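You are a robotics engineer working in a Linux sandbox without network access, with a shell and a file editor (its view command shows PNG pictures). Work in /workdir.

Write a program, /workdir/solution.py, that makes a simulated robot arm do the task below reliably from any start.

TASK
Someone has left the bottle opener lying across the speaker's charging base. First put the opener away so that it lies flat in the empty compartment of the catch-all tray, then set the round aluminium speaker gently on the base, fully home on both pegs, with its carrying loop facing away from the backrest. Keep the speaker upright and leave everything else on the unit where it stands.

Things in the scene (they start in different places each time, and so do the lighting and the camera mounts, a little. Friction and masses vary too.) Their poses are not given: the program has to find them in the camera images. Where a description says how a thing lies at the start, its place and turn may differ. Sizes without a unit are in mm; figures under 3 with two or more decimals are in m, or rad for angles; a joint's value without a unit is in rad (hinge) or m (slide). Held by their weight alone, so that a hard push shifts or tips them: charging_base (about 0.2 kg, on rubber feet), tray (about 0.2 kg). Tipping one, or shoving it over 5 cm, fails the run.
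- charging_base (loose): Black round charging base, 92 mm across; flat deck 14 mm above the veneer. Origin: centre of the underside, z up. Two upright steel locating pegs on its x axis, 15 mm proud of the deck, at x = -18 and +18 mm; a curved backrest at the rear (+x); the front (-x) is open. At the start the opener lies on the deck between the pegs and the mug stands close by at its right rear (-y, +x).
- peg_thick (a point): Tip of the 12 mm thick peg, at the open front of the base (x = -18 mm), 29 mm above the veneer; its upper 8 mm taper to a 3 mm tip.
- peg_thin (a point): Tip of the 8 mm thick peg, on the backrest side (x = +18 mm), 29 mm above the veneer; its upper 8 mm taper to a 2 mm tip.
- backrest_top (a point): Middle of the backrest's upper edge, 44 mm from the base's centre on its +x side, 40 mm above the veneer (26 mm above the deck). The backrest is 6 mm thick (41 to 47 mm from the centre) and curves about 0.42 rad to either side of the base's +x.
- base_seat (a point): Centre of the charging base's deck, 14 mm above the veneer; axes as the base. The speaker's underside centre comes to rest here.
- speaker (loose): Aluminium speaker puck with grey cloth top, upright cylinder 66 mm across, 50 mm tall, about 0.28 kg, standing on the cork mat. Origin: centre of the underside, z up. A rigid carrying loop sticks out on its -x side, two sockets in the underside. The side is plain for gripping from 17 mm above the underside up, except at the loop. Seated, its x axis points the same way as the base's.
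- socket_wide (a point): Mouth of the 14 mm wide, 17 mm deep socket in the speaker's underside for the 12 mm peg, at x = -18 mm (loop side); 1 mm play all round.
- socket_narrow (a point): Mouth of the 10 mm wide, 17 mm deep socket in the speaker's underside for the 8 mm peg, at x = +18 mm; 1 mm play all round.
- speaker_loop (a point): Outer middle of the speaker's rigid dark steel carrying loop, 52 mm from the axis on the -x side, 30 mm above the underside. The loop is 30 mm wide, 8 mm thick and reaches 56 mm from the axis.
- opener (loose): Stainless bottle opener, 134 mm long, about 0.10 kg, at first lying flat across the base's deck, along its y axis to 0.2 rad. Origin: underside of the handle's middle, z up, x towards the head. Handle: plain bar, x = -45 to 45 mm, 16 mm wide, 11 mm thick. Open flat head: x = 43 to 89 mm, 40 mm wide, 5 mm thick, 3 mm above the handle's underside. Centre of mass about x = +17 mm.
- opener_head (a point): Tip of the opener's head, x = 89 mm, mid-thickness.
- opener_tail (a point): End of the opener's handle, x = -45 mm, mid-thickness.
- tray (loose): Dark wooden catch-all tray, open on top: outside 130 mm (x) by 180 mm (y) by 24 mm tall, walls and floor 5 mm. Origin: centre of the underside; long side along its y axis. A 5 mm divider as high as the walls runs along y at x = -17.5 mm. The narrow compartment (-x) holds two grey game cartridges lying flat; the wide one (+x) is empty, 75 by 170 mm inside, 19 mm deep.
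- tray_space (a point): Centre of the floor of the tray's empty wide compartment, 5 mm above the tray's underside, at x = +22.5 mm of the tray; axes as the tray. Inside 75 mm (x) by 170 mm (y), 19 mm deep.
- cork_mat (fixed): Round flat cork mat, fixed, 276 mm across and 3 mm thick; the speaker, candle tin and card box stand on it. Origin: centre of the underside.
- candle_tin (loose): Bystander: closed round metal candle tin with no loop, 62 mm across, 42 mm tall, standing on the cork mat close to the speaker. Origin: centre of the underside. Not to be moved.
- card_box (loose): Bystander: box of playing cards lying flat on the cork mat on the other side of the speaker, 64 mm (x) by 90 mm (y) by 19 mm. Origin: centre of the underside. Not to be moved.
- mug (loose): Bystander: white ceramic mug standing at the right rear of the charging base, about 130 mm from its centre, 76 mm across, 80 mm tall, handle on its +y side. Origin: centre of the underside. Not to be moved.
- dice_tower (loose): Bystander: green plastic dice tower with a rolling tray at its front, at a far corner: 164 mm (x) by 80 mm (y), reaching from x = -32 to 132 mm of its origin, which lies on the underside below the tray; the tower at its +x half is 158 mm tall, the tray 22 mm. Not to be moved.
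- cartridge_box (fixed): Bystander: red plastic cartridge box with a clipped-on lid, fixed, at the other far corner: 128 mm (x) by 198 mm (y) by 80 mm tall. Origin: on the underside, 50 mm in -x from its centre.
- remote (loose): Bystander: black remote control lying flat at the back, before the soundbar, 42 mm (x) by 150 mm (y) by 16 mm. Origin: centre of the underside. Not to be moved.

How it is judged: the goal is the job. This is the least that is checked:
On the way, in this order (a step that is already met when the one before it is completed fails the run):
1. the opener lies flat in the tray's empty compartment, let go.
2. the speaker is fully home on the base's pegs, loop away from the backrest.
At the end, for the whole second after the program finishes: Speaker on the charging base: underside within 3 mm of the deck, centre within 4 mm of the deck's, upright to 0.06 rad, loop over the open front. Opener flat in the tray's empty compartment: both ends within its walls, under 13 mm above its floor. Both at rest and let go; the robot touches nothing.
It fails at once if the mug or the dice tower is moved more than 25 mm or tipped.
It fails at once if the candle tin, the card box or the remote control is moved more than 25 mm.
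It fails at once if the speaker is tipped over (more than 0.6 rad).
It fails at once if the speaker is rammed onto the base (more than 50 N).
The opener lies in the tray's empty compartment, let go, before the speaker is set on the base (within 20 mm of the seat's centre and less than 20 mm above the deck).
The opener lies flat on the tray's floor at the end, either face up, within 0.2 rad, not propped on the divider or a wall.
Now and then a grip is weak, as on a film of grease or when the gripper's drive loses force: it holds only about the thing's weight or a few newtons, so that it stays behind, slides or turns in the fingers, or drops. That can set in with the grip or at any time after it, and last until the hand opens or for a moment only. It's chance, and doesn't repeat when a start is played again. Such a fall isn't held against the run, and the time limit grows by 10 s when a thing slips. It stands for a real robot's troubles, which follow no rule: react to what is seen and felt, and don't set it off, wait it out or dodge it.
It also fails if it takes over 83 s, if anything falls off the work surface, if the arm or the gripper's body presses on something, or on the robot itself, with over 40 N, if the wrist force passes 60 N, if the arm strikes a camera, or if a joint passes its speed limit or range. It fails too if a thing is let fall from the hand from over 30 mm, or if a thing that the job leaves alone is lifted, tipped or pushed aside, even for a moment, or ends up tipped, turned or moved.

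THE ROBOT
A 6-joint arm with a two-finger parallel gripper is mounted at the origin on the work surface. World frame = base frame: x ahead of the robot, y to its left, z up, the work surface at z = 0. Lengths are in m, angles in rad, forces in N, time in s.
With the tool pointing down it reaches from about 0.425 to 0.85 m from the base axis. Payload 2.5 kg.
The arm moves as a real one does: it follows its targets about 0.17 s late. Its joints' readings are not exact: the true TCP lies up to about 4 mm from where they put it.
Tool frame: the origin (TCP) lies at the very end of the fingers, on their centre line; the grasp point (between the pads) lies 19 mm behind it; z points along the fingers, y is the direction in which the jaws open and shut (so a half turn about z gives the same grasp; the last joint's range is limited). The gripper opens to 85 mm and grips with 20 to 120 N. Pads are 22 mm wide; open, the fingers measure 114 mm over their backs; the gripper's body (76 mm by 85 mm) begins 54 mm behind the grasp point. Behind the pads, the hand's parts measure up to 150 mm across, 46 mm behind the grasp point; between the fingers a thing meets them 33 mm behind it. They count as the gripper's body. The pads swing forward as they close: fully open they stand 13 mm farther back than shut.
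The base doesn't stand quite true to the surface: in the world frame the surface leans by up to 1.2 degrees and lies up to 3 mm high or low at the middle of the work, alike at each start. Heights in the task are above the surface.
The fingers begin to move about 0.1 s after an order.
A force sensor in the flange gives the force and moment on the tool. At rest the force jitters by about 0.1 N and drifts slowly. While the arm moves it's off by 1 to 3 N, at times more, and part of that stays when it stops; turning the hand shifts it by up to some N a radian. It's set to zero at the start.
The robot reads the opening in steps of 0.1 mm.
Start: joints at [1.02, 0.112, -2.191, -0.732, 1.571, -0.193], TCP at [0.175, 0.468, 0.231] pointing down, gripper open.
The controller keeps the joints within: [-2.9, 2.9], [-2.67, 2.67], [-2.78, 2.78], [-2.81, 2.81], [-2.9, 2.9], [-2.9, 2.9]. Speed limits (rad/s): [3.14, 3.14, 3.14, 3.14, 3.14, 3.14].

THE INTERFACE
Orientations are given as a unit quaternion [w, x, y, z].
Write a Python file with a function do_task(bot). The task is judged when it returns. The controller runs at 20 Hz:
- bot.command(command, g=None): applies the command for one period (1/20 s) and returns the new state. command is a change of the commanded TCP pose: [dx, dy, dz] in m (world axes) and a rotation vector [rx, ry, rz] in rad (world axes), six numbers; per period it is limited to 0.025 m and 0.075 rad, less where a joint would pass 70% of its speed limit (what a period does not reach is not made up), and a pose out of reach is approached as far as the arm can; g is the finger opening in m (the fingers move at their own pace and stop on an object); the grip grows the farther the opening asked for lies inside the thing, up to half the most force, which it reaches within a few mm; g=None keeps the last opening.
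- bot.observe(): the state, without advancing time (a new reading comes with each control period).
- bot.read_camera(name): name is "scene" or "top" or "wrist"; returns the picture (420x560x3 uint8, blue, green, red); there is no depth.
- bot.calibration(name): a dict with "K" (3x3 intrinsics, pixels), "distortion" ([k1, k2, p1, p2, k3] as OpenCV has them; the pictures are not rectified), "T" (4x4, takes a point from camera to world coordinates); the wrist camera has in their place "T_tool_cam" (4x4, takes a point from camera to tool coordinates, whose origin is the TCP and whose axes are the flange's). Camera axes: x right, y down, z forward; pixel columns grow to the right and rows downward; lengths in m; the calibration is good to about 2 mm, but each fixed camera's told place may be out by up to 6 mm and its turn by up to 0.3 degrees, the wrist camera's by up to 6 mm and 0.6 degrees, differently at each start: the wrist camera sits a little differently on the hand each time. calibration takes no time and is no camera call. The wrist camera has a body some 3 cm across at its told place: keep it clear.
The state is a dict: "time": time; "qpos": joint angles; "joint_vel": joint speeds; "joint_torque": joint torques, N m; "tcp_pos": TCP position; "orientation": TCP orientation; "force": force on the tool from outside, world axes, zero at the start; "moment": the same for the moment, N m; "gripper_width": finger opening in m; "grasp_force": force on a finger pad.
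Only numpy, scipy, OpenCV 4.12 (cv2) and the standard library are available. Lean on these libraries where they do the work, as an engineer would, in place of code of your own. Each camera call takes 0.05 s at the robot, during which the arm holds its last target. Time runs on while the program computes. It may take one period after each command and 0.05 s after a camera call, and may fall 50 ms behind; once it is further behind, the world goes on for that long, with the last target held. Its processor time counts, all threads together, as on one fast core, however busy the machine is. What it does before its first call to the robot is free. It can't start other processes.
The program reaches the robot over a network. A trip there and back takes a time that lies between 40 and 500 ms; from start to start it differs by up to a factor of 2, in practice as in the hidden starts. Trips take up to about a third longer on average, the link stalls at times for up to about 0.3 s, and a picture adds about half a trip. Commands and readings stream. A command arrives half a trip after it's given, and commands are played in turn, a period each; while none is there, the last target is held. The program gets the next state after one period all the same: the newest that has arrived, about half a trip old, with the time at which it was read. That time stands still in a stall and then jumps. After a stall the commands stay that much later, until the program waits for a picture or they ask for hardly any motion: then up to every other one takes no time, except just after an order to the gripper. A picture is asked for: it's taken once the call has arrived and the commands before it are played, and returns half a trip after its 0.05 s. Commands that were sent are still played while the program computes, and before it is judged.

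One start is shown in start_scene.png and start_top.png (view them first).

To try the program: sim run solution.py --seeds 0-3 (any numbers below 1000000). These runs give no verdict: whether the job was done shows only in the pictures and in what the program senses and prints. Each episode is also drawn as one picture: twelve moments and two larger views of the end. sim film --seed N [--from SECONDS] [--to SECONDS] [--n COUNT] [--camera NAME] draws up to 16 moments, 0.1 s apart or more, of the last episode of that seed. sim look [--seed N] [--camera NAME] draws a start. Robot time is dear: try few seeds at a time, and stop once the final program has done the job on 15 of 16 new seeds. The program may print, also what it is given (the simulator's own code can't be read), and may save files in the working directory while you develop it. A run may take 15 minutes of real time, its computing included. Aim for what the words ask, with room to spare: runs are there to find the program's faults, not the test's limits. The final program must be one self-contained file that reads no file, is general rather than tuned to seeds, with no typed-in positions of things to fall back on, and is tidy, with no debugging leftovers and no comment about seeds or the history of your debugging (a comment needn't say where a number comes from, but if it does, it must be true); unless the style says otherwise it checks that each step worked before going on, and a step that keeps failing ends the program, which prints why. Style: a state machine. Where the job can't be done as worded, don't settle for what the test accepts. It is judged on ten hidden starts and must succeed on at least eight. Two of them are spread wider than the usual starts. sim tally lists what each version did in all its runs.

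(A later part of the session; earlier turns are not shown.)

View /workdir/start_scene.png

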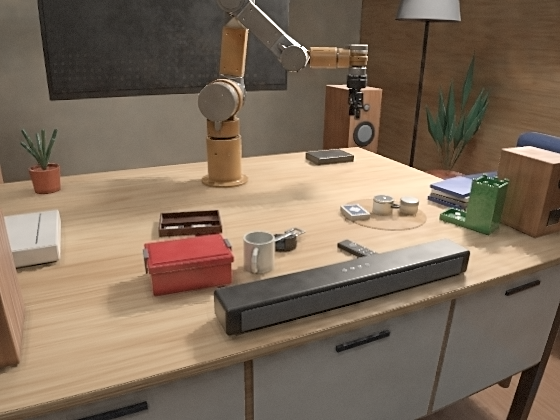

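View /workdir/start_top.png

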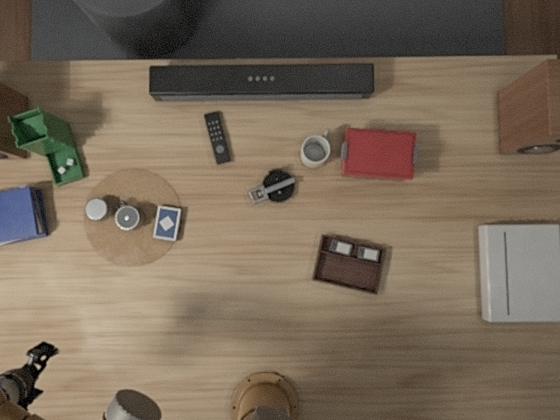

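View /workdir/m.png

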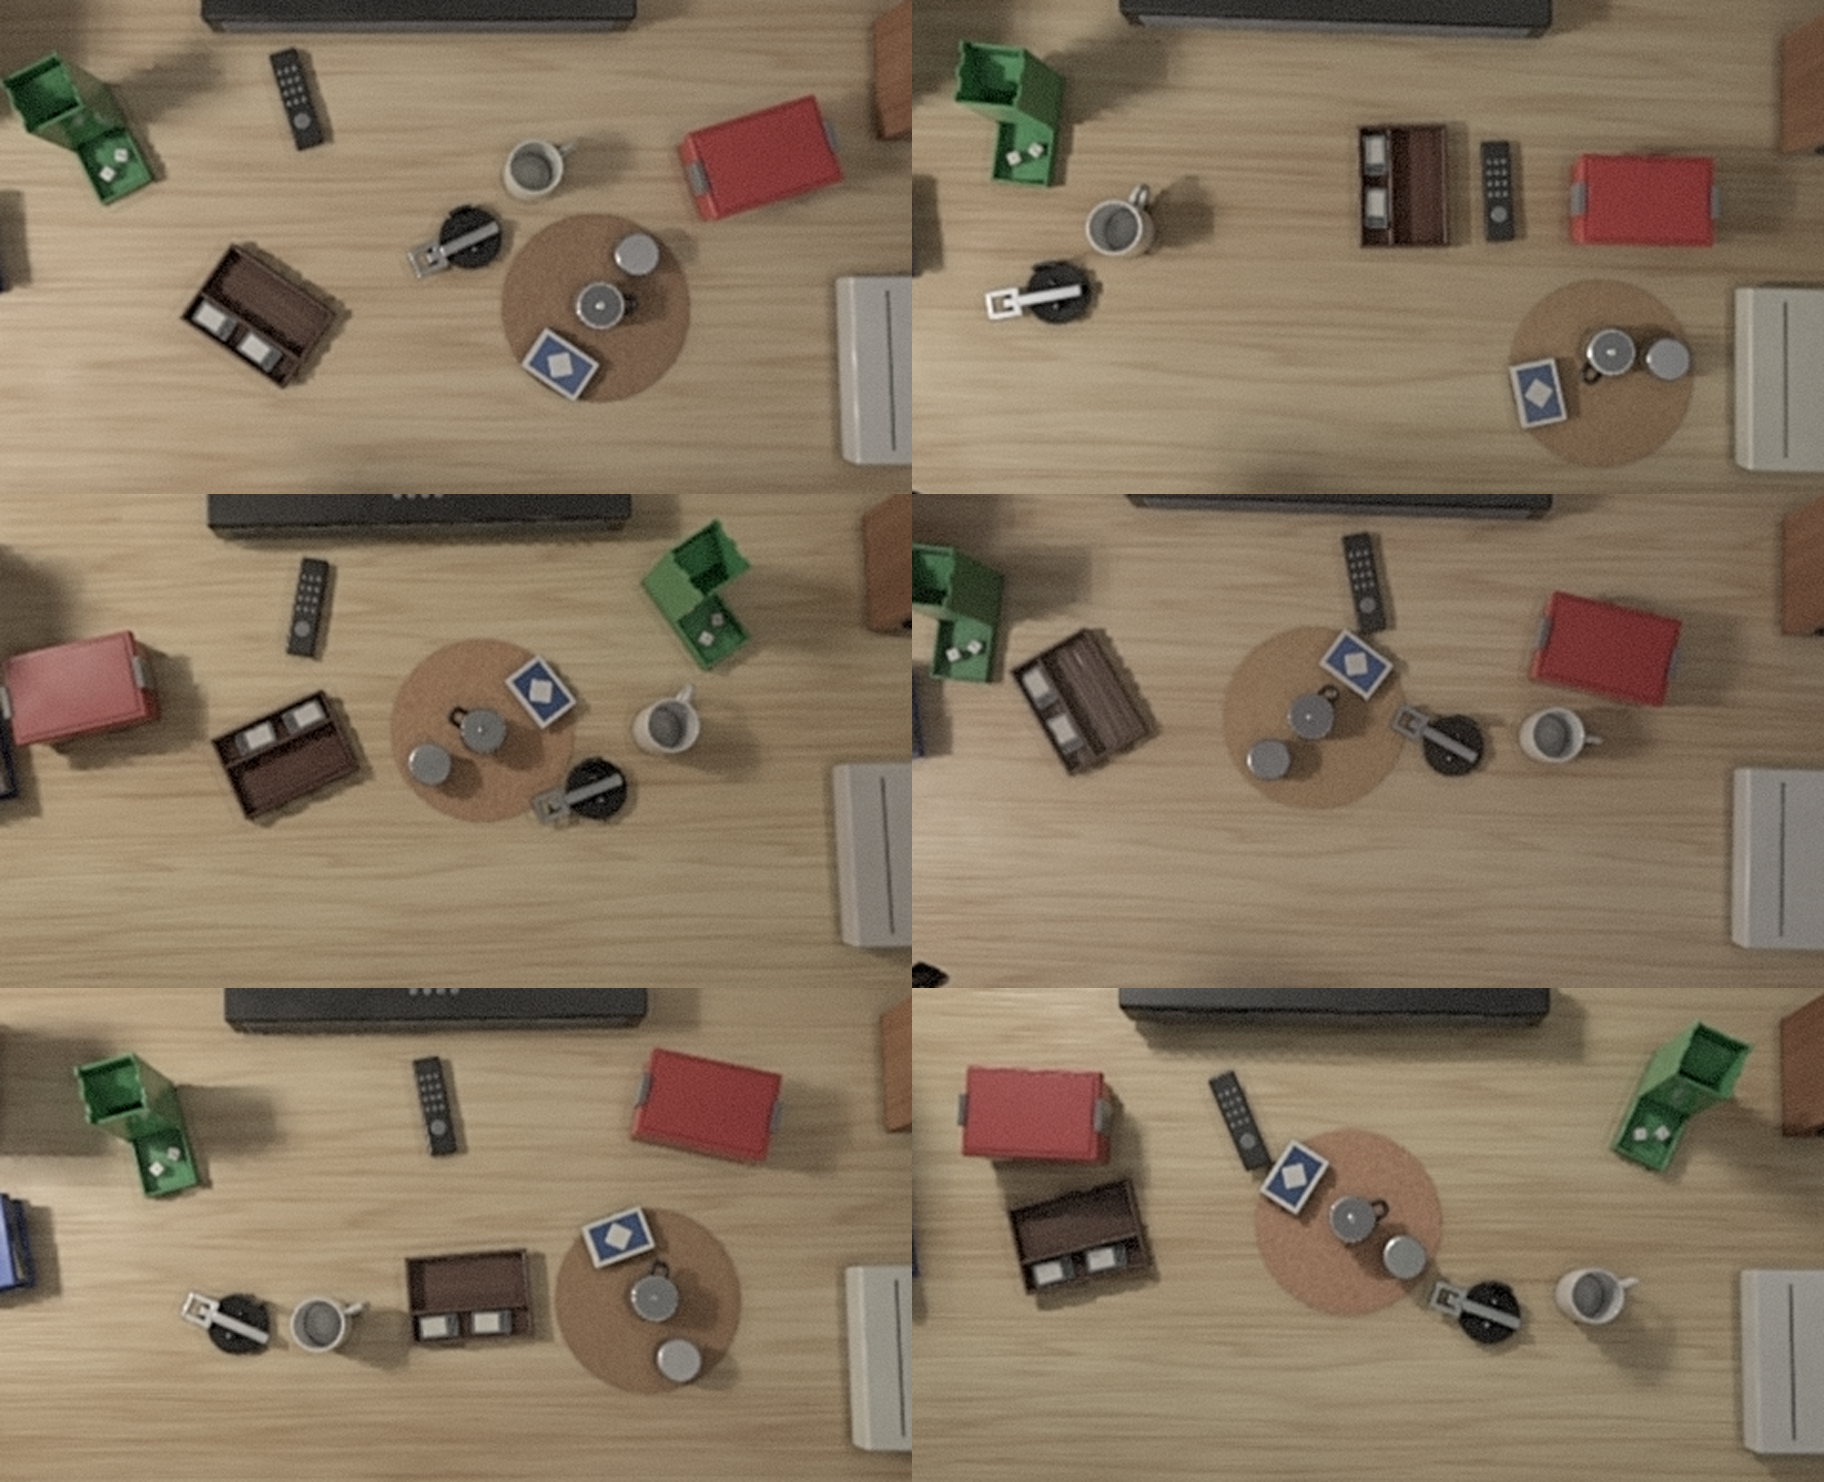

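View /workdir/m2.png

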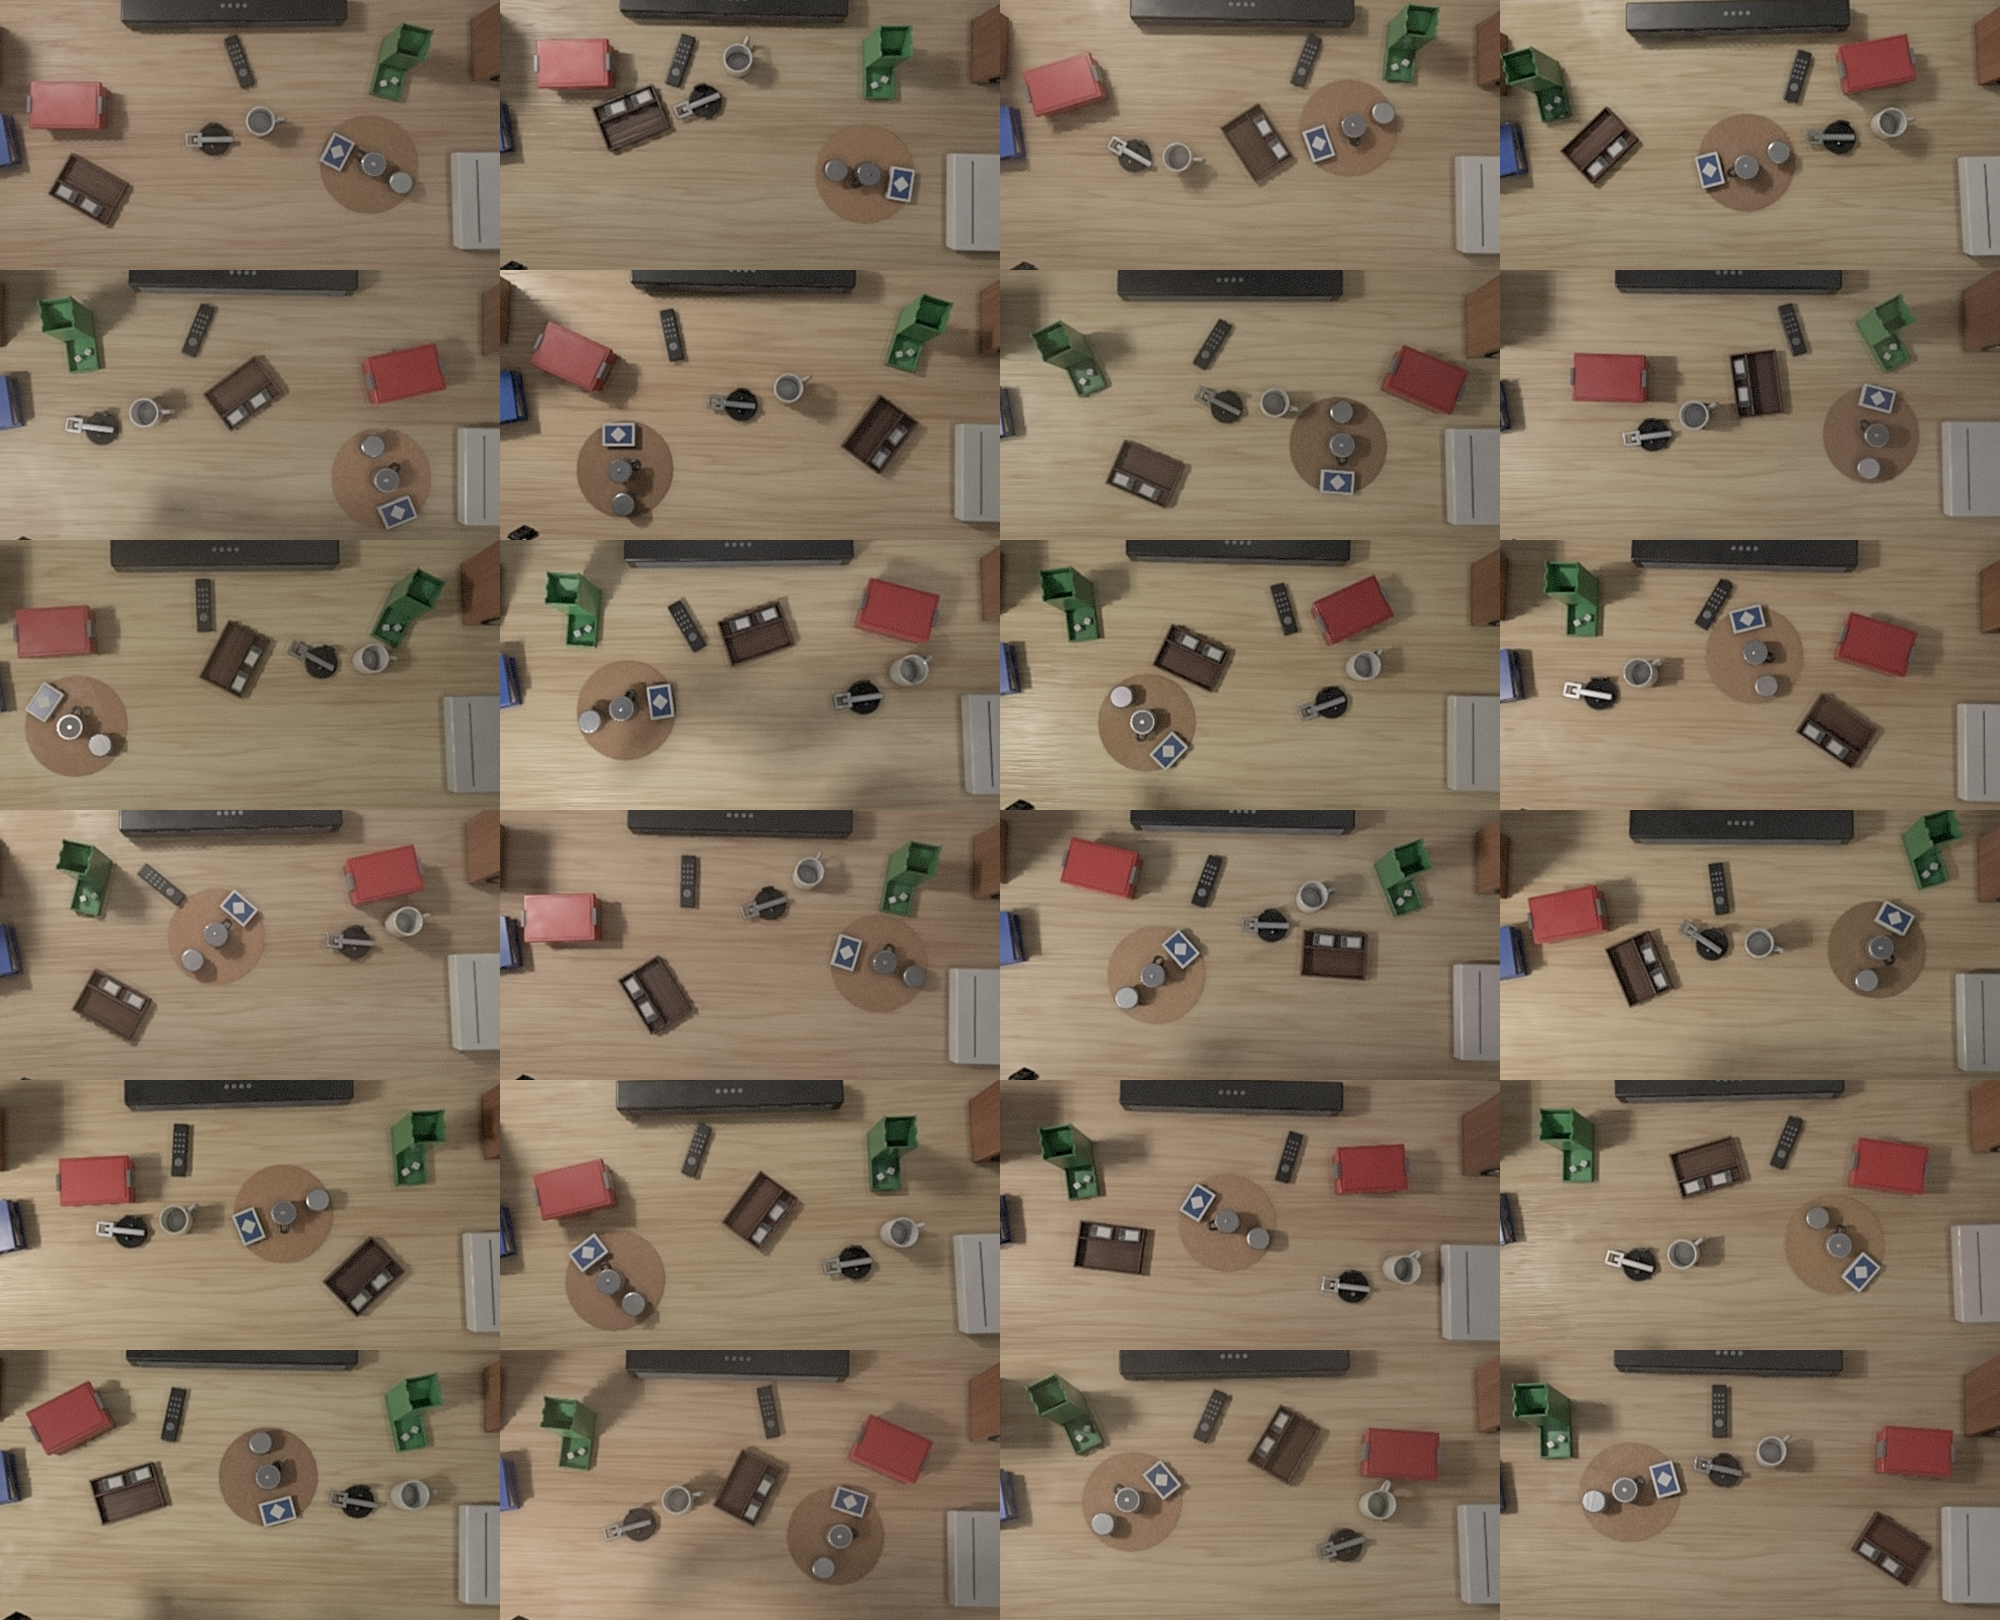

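```bash
cd /workdir; cat > geo.py <<'E'
import cv2
import numpy as np
from scipy.optimize import least_squares
from scipy.spatial.transform import Rotation


def wrap(angle):
    return (angle + np.pi) % (2 * np.pi) - np.pi


def heading(angle):
    return np.array([np.cos(angle), np.sin(angle), 0.0])


def rot_z(angle):
    c, s = np.cos(angle), np.sin(angle)
    return np.array([[c, -s, 0], [s, c, 0], [0, 0, 1.0]])


def frame(rotation, position):
    T = np.eye(4)
    T[:3, :3], T[:3, 3] = rotation, position
    return T


def apply(T, points):
    return np.asarray(points) @ T[:3, :3].T + T[:3, 3]


def project(cal, T_cam, points):
    p = (np.asarray(points) - T_cam[:3, 3]) @ T_cam[:3, :3]
    xy = p[..., :2] / p[..., 2:]
    r2 = (xy ** 2).sum(-1, keepdims=True)
    k = cal["distortion"]
    K = cal["K"]
    return xy * (1 + k[0] * r2 + k[1] * r2 ** 2) * [K[0, 0], K[1, 1]] + K[:2, 2]
E
cat > top.py <<'E'
from geo import *
class Map:
    def __init__(s, img, cal, T, centre, half, z, res):
        s.res=res; n=np.round(np.array(half)/res).astype(int)
        s.o=np.array(centre[:2])-n*res
        X,Y=np.meshgrid(s.o[0]+res*np.arange(2*n[0]+1), s.o[1]+res*np.arange(2*n[1]+1))
        uv=project(cal,T,np.dstack([X,Y,np.full_like(X,z)])).astype(np.float32)
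        s.img=cv2.remap(img,uv,None,cv2.INTER_LINEAR,borderMode=cv2.BORDER_REPLICATE)
        s.X,s.Y=X,Y
def paint(fn,half,res,ang):
    n=int(round(half/res)); g=(np.arange(3*(2*n+1))-(3*n+1))*res/3
    X,Y=np.meshgrid(g,g); c,s=np.cos(ang),np.sin(ang)
    t=fn(c*X+s*Y,-s*X+c*Y).astype(np.float32)
    return cv2.resize(t,(2*n+1,2*n+1),interpolation=cv2.INTER_AREA)
E
cat > t1.py <<'E'
from top import *
import pickle
cal=pickle.load(open('d/cal0.pkl','rb'))['top']
rows=[]
for i in (0,10,19,23,25,34,36,8):
    m=Map(cv2.imread(f'tops/{i}.png'),cal,cal['T'],(0.58,0),(0.34,0.66),0.02,0.003)
    im=cv2.GaussianBlur(m.img.astype(np.float32),(0,0),0.8)+4
    lg=np.log(im); lg-=np.median(lg.reshape(-1,3),0)
    L=lg.mean(2); G=lg[...,0]-lg[...,2]; R=lg[...,2]-lg[...,1]
    f=lambda a,k,o:cv2.cvtColor(np.clip(a*k+o,0,255).astype(np.uint8),cv2.COLOR_GRAY2BGR)
    rows.append(np.hstack([m.img,f(L,100,170),f(G,300,60),f(R,400,100)]))
cv2.imwrite('m.png',np.vstack([np.hstack(rows[i*2:i*2+2]) for i in range(4)]))
E
python3 t1.py
```

View /workdir/m.png

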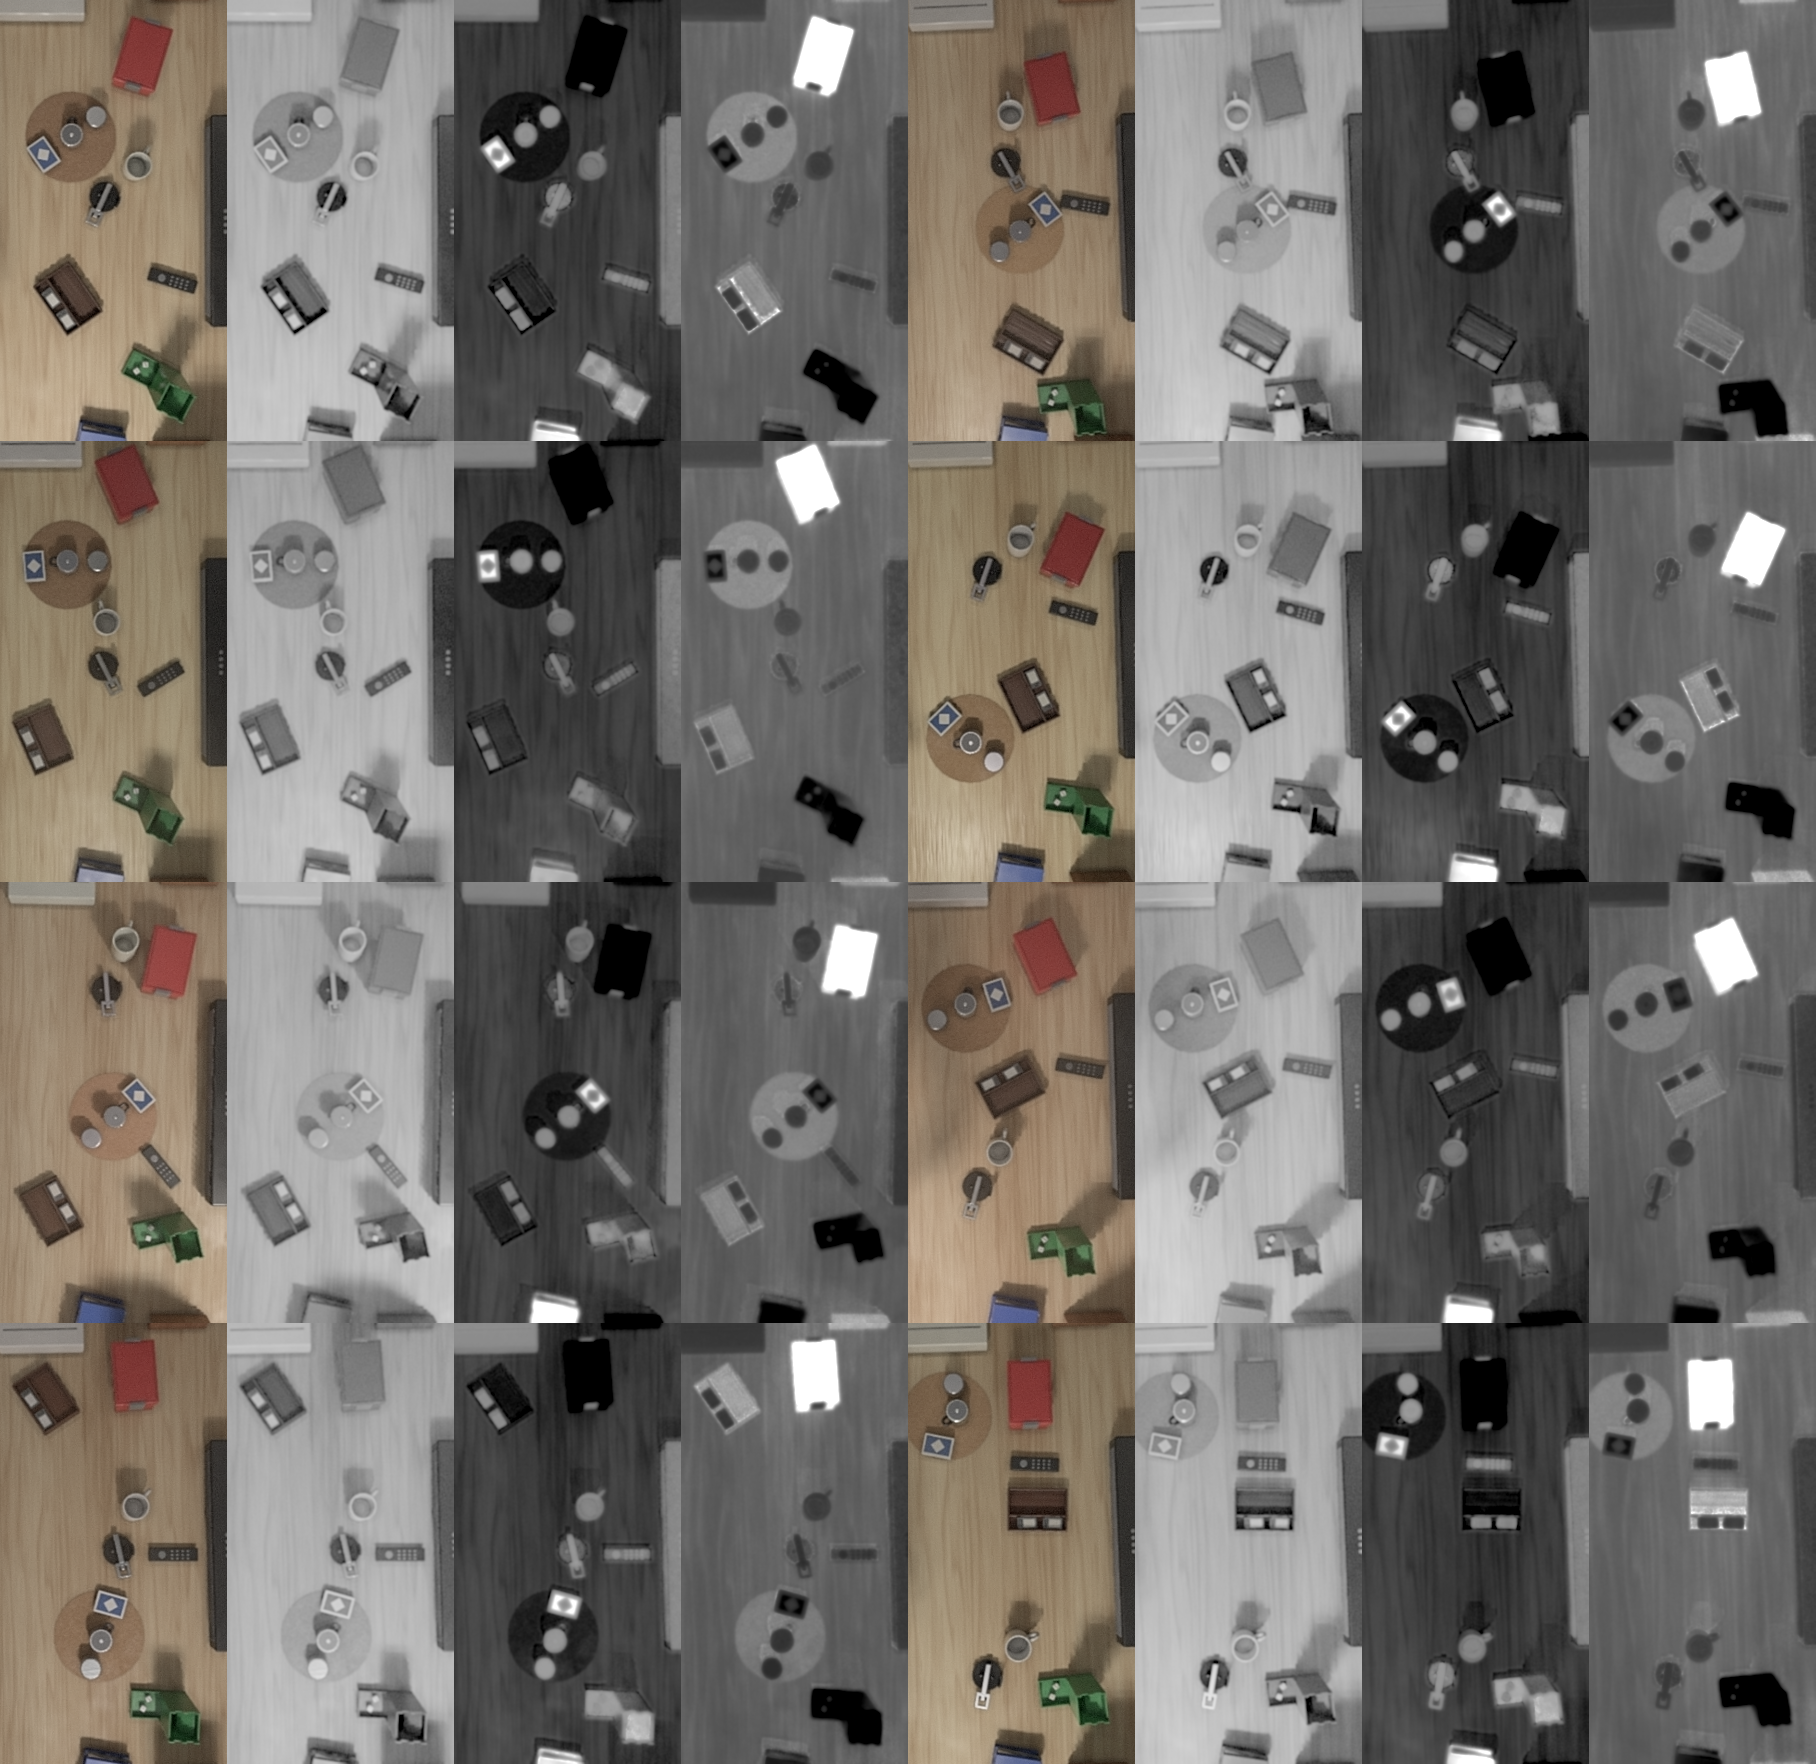

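```bash
cd /workdir; cat > top.py <<'E'
from geo import *

class Plan:
    """A picture resampled onto a horizontal plane, as brightness and colour maps."""

    def __init__(self, image, cal, T_cam, centre, half, z, res):
        n = np.round(np.broadcast_to(half, 2) / res).astype(int)
        self.res, self.z = res, z
        self.origin = np.asarray(centre[:2]) - n * res
        self.X, self.Y = np.meshgrid(*(self.origin[i] + res * np.arange(2 * n[i] + 1) for i in (0, 1)))
        uv = project(cal, T_cam, np.dstack([self.X, self.Y, np.full_like(self.X, z)])).astype(np.float32)
        self.bgr = cv2.remap(cv2.GaussianBlur(image, (0, 0), 0.7), uv, None, cv2.INTER_LINEAR, borderMode=cv2.BORDER_REPLICATE)
        log = np.log(self.bgr.astype(np.float32) + 6)
        log -= np.median(log[::4, ::4].reshape(-1, 3), axis=0)
        self.light = log.mean(axis=2)
        self.red = log[..., 2] - log[..., 1]
        self.blue = log[..., 0] - log[..., 2]

    def near(self, point, radius):
        return np.hypot(self.X - point[0], self.Y - point[1]) < radius

    def match(self, channel, shape, half, yaws=(0.0,), where=None):
        """Best normalised correlation of a drawn shape: (score, position, yaw)."""
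        n = int(round(half / self.res))
        grid = (np.arange(4 * n + 2) - 2 * n - 0.5) * self.res / 2
        X, Y = np.meshgrid(grid.astype(np.float32), grid.astype(np.float32))
        where = np.ones(channel.shape, bool) if where is None else where
        x0, y0, w, h = cv2.boundingRect(where.astype(np.uint8))
        padded = cv2.copyMakeBorder(channel, n, n, n, n, cv2.BORDER_REPLICATE)[y0:y0 + h + 2 * n, x0:x0 + w + 2 * n]
        allowed = where[y0:y0 + h, x0:x0 + w].astype(np.uint8)
        best = (-1.0, None, 0.0)
        for yaw in yaws:
            c, s = float(np.cos(yaw)), float(np.sin(yaw))
            template = cv2.resize(shape(c * X + s * Y, c * Y - s * X).astype(np.float32), (2 * n + 1, 2 * n + 1), interpolation=cv2.INTER_AREA)
            _, score, _, (col, row) = cv2.minMaxLoc(cv2.matchTemplate(padded, template, cv2.TM_CCOEFF_NORMED), allowed)
            if score > best[0]:
                best = (score, np.array([*(self.origin + self.res * np.array([x0 + col, y0 + row])), self.z]), yaw)
        return best


def box(x, y, x0, x1, half_y):
    return (x > x0) & (x < x1) & (np.abs(y) < half_y)

def disc(radius):
    return lambda x, y: 1.0 * (np.hypot(x, y) < radius)

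def tray_shape(x, y):
    return 1.0 * box(x, np.abs(y) - 0.038, -0.052, -0.027, 0.022) - box(x, y, -0.065, 0.065, 0.09)

def loaded_base_shape(x, y):
    return -1.0 * ((np.hypot(x, y) < 0.046) & (np.abs(x) > 0.008))

def turns(n): return np.arange(n)*2*np.pi/n

def survey(image, cal):
    args=(image,cal,cal['T'])
    p=Plan(*args,(0.5,0),(0.36,0.70),0.015,0.005)
    out={}
    reach=(np.hypot(p.X,p.Y)>0.36)&(np.hypot(p.X,p.Y)<0.88)
    red=np.where(p.red>0.45,0,p.red).clip(-0.05,0.2)
    box_=cv2.dilate((p.red>0.55).astype(np.uint8),np.ones((3,3)))
    out['mat']=p.match(red,lambda x,y:disc(0.138)(x,y)-0.6*disc(0.11)(x,y),0.16,where=reach)
    mat=out['mat'][1]
    out['tray']=p.match(p.light.clip(-1.0,0.1),tray_shape,0.115,turns(36),reach&~p.near(mat,0.15))
    out['base']=p.match(p.light.clip(-1.2,0.0),loaded_base_shape,0.06,turns(24)[:12],reach&~p.near(mat,0.12)&~p.near(out['tray'][1],0.09))
    q=Plan(*args,mat,0.18,0.05,0.003)
    grey=-q.red
    out['card']=q.match(q.blue,disc(0.04),0.055,where=q.near(mat,0.13))
    out['spk']=q.match(grey,disc(0.033),0.045,where=q.near(mat,0.055))
    out['tin']=q.match(grey,disc(0.031),0.045,where=q.near(mat,0.14)&~q.near(out['spk'][1],0.06))
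    return out
E
cat > t1.py <<'E'
from top import *
import pickle,time
cal=pickle.load(open('d/cal0.pkl','rb'))['top']
ims=[]
for i in range(48):
    im=cv2.imread(f'tops/{i}.png'); t=time.process_time(); o=survey(im,cal); t=time.process_time()-t
    print(i,round(t,2),{k:round(v[0],2) for k,v in o.items()},[round(np.hypot(*o[k][1][:2]),2) for k in('base','tray','spk')],np.round([np.linalg.norm((o[a][1]-o[b][1])[:2]) for a,b in(('spk','mat'),('tin','mat'),('spk','tin'),('card','spk'))],3))
    for k,v in o.items():
        u=project(cal,cal['T'],v[1]).astype(int); w=project(cal,cal['T'],v[1]+0.05*heading(v[2])).astype(int)
        c={'spk':(0,0,255),'tin':(255,0,0),'card':(0,255,255)}.get(k,(0,255,0))
        cv2.circle(im,u,3,c,-1)
        if k in('tray','base'): cv2.line(im,u,w,c,2)
    ims.append(cv2.resize(im[90:340,50:510],None,fx=.72,fy=.72,interpolation=cv2.INTER_AREA))
cv2.imwrite('m.png',np.vstack([np.hstack(ims[i*6:i*6+6]) for i in range(8)]))
E
python3 t1.py
```

View /workdir/m.png

```text
0 0.05 {'mat': 0.38, 'tray': 0.8, 'base': 1.0, 'card': 0.78, 'spk': 0.93, 'tin': 0.92} [np.float64(0.63), np.float64(0.5), np.float64(0.52)] [0.006 0.092 0.088 0.   ]
1 0.05 {'mat': 0.46, 'tray': 0.86, 'base': 1.0, 'card': 0.79, 'spk': 0.93, 'tin': 0.94} [np.float64(0.4), np.float64(0.58), np.float64(0.54)] [0.007 0.09  0.097 0.086]
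2 0.05 {'mat': 0.41, 'tray': 0.78, 'base': 1.0, 'card': 0.82, 'spk': 0.63, 'tin': 0.89} [np.float64(0.56), np.float64(0.52), np.float64(0.49)] [0.054 0.087 0.102 0.012]
3 0.05 {'mat': 0.43, 'tray': 0.77, 'base': 1.0, 'card': 0.85, 'spk': 0.94, 'tin': 0.84} [np.float64(0.36), np.float64(0.51), np.float64(0.56)] [0.008 0.09  0.083 0.006]
4 0.05 {'mat': 0.47, 'tray': 0.76, 'base': 1.0, 'card': 0.83, 'spk': 0.95, 'tin': 0.87} [np.float64(0.43), np.float64(0.6), np.float64(0.51)] [0.009 0.091 0.081 0.004]
5 0.05 {'mat': 0.39, 'tray': 0.84, 'base': 1.0, 'card': 0.84, 'spk': 0.94, 'tin': 0.91} [np.float64(0.47), np.float64(0.55), np.float64(0.52)] [0.006 0.088 0.094 0.003]
6 0.05 {'mat': 0.39, 'tray': 0.82, 'base': 1.0, 'card': 0.77, 'spk': 0.85, 'tin': 0.96} [np.float64(0.6), np.float64(0.64), np.float64(0.56)] [0.009 0.08  0.09  0.085]
7 0.05 {'mat': 0.31, 'tray': 0.84, 'base': 1.0, 'card': 0.43, 'spk': 0.14, 'tin': 0.47} [np.float64(0.68), np.float64(0.5), np.float64(0.77)] [0.009 0.137 0.14  0.121]
8 0.05 {'mat': 0.32, 'tray': 0.86, 'base': 1.0, 'card': 0.4, 'spk': 0.36, 'tin': 0.36} [np.float64(0.5), np.float64(0.64), np.float64(0.54)] [0.051 0.097 0.146 0.019]
9 0.05 {'mat': 0.47, 'tray': 0.87, 'base': 1.0, 'card': 0.79, 'spk': 0.93, 'tin': 0.9} [np.float64(0.36), np.float64(0.55), np.float64(0.56)] [0.003 0.087 0.089 0.1  ]
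10 0.07 {'mat': 0.35, 'tray': 0.79, 'base': 1.0, 'card': 0.78, 'spk': 0.92, 'tin': 0.89} [np.float64(0.36), np.float64(0.7), np.float64(0.58)] [0.    0.087 0.087 0.098]
11 0.06 {'mat': 0.37, 'tray': 0.85, 'base': 1.0, 'card': 0.84, 'spk': 0.95, 'tin': 0.93} [np.float64(0.67), np.float64(0.45), np.float64(0.56)] [0.009 0.084 0.093 0.   ]
12 0.05 {'mat': 0.51, 'tray': 0.66, 'base': 1.0, 'card': 0.77, 'spk': 0.94, 'tin': 0.9} [np.float64(0.77), np.float64(0.65), np.float64(0.56)] [0.004 0.091 0.09  0.103]
13 0.05 {'mat': 0.35, 'tray': 0.84, 'base': 1.0, 'card': 0.34, 'spk': 0.38, 'tin': 0.38} [np.float64(0.76), np.float64(0.57), np.float64(0.66)] [0.054 0.122 0.117 0.018]
14 0.05 {'mat': 0.47, 'tray': 0.59, 'base': 1.0, 'card': 0.79, 'spk': 0.95, 'tin': 0.95} [np.float64(0.55), np.float64(0.66), np.float64(0.57)] [0.006 0.087 0.088 0.091]
15 0.05 {'mat': 0.44, 'tray': 0.9, 'base': 1.0, 'card': 0.81, 'spk': 0.95, 'tin': 0.87} [np.float64(0.65), np.float64(0.53), np.float64(0.66)] [0.011 0.098 0.087 0.003]
16 0.05 {'mat': 0.47, 'tray': 0.7, 'base': 1.0, 'card': 0.84, 'spk': 0.95, 'tin': 0.93} [np.float64(0.73), np.float64(0.64), np.float64(0.47)] [0.012 0.087 0.091 0.003]
17 0.05 {'mat': 0.44, 'tray': 0.82, 'base': 1.0, 'card': 0.82, 'spk': 0.94, 'tin': 0.93} [np.float64(0.46), np.float64(0.59), np.float64(0.54)] [0.008 0.089 0.097 0.007]
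18 0.05 {'mat': 0.38, 'tray': 0.9, 'base': 1.0, 'card': 0.8, 'spk': 0.93, 'tin': 0.91} [np.float64(0.77), np.float64(0.62), np.float64(0.48)] [0.    0.087 0.087 0.004]
19 0.05 {'mat': 0.41, 'tray': 0.85, 'base': 1.0, 'card': 0.87, 'spk': 0.95, 'tin': 0.91} [np.float64(0.73), np.float64(0.44), np.float64(0.53)] [0.004 0.09  0.087 0.003]
20 0.05 {'mat': 0.4, 'tray': 0.81, 'base': 1.0, 'card': 0.84, 'spk': 0.95, 'tin': 0.88} [np.float64(0.54), np.float64(0.62), np.float64(0.61)] [0.006 0.095 0.089 0.   ]
21 0.05 {'mat': 0.53, 'tray': 0.82, 'base': 1.0, 'card': 0.78, 'spk': 0.92, 'tin': 0.94} [np.float64(0.68), np.float64(0.6), np.float64(0.6)] [0.004 0.093 0.094 0.098]
22 0.05 {'mat': 0.44, 'tray': 0.89, 'base': 1.0, 'card': 0.85, 'spk': 0.93, 'tin': 0.85} [np.float64(0.64), np.float64(0.67), np.float64(0.55)] [0.006 0.096 0.09  0.   ]
23 0.05 {'mat': 0.28, 'tray': 0.8, 'base': 1.0, 'card': 0.5, 'spk': 0.3, 'tin': 0.63} [np.float64(0.37), np.float64(0.81), np.float64(0.52)] [0.054 0.088 0.138 0.13 ]
24 0.05 {'mat': 0.37, 'tray': 0.85, 'base': 1.0, 'card': 0.82, 'spk': 0.95, 'tin': 0.94} [np.float64(0.37), np.float64(0.49), np.float64(0.61)] [0.006 0.085 0.091 0.003]
25 0.05 {'mat': 0.48, 'tray': 0.88, 'base': 1.0, 'card': 0.79, 'spk': 0.93, 'tin': 0.89} [np.float64(0.46), np.float64(0.51), np.float64(0.58)] [0.003 0.091 0.093 0.093]
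26 0.05 {'mat': 0.33, 'tray': 0.84, 'base': 1.0, 'card': 0.81, 'spk': 0.95, 'tin': 0.9} [np.float64(0.69), np.float64(0.47), np.float64(0.65)] [0.015 0.102 0.089 0.106]
27 0.05 {'mat': 0.42, 'tray': 0.87, 'base': 1.0, 'card': 0.8, 'spk': 0.93, 'tin': 0.88} [np.float64(0.66), np.float64(0.6), np.float64(0.52)] [0.004 0.096 0.091 0.104]
28 0.05 {'mat': 0.37, 'tray': 0.83, 'base': 1.0, 'card': 0.79, 'spk': 0.92, 'tin': 0.94} [np.float64(0.65), np.float64(0.55), np.float64(0.67)] [0.    0.094 0.094 0.004]
29 0.05 {'mat': 0.42, 'tray': 0.88, 'base': 1.0, 'card': 0.86, 'spk': 0.95, 'tin': 0.89} [np.float64(0.43), np.float64(0.52), np.float64(0.57)] [0.007 0.092 0.099 0.003]
30 0.05 {'mat': 0.41, 'tray': 0.84, 'base': 1.0, 'card': 0.79, 'spk': 0.92, 'tin': 0.91} [np.float64(0.36), np.float64(0.57), np.float64(0.5)] [0.007 0.085 0.087 0.095]
31 0.05 {'mat': 0.33, 'tray': 0.81, 'base': 1.0, 'card': 0.79, 'spk': 0.93, 'tin': 0.93} [np.float64(0.73), np.float64(0.57), np.float64(0.54)] [0.003 0.093 0.095 0.095]
32 0.05 {'mat': 0.29, 'tray': 0.7, 'base': 1.0, 'card': 0.51, 'spk': 0.65, 'tin': 0.66} [np.float64(0.42), np.float64(0.82), np.float64(0.65)] [0.032 0.048 0.074 0.008]
33 0.05 {'mat': 0.5, 'tray': 0.83, 'base': 1.0, 'card': 0.86, 'spk': 0.94, 'tin': 0.9} [np.float64(0.43), np.float64(0.6), np.float64(0.58)] [0.007 0.087 0.092 0.003]
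34 0.05 {'mat': 0.28, 'tray': 0.73, 'base': 1.0, 'card': 0.46, 'spk': 0.33, 'tin': 0.6} [np.float64(0.71), np.float64(0.79), np.float64(0.63)] [0.024 0.14  0.119 0.108]
35 0.05 {'mat': 0.43, 'tray': 0.86, 'base': 1.0, 'card': 0.82, 'spk': 0.93, 'tin': 0.91} [np.float64(0.38), np.float64(0.69), np.float64(0.59)] [0.007 0.089 0.091 0.003]
36 0.05 {'mat': 0.37, 'tray': 0.86, 'base': 1.0, 'card': 0.86, 'spk': 0.93, 'tin': 0.94} [np.float64(0.39), np.float64(0.58), np.float64(0.61)] [0.007 0.084 0.089 0.   ]
37 0.05 {'mat': 0.5, 'tray': 0.86, 'base': 1.0, 'card': 0.86, 'spk': 0.96, 'tin': 0.95} [np.float64(0.54), np.float64(0.56), np.float64(0.53)] [0.003 0.081 0.084 0.   ]
38 0.05 {'mat': 0.47, 'tray': 0.84, 'base': 1.0, 'card': 0.85, 'spk': 0.94, 'tin': 0.92} [np.float64(0.8), np.float64(0.65), np.float64(0.64)] [0.007 0.084 0.09  0.003]
39 0.05 {'mat': 0.47, 'tray': 0.87, 'base': 1.0, 'card': 0.83, 'spk': 0.94, 'tin': 0.95} [np.float64(0.81), np.float64(0.61), np.float64(0.49)] [0.009 0.087 0.096 0.003]
40 0.05 {'mat': 0.53, 'tray': 0.89, 'base': 1.0, 'card': 0.8, 'spk': 0.92, 'tin': 0.93} [np.float64(0.62), np.float64(0.61), np.float64(0.43)] [0.008 0.083 0.091 0.092]
41 0.05 {'mat': 0.4, 'tray': 0.89, 'base': 1.0, 'card': 0.81, 'spk': 0.91, 'tin': 0.89} [np.float64(0.46), np.float64(0.72), np.float64(0.54)] [0.006 0.092 0.087 0.003]
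42 0.05 {'mat': 0.47, 'tray': 0.91, 'base': 1.0, 'card': 0.83, 'spk': 0.95, 'tin': 0.93} [np.float64(0.61), np.float64(0.6), np.float64(0.67)] [0.054 0.086 0.095 0.004]
43 0.05 {'mat': 0.32, 'tray': 0.72, 'base': 1.0, 'card': 0.36, 'spk': 0.45, 'tin': 0.44} [np.float64(0.73), np.float64(0.52), np.float64(0.63)] [0.046 0.14  0.144 0.094]
44 0.05 {'mat': 0.48, 'tray': 0.89, 'base': 1.0, 'card': 0.78, 'spk': 0.91, 'tin': 0.93} [np.float64(0.37), np.float64(0.52), np.float64(0.48)] [0.003 0.087 0.089 0.09 ]
45 0.05 {'mat': 0.46, 'tray': 0.84, 'base': 1.0, 'card': 0.77, 'spk': 0.92, 'tin': 0.92} [np.float64(0.38), np.float64(0.6), np.float64(0.58)] [0.006 0.089 0.093 0.096]
46 0.05 {'mat': 0.37, 'tray': 0.88, 'base': 1.0, 'card': 0.83, 'spk': 0.94, 'tin': 0.91} [np.float64(0.58), np.float64(0.58), np.float64(0.67)] [0.007 0.082 0.087 0.004]
47 0.05 {'mat': 0.39, 'tray': 0.78, 'base': 1.0, 'card': 0.78, 'spk': 0.92, 'tin': 0.92} [np.float64(0.42), np.float64(0.83), np.float64(0.59)] [0.009 0.094 0.103 0.092]
```

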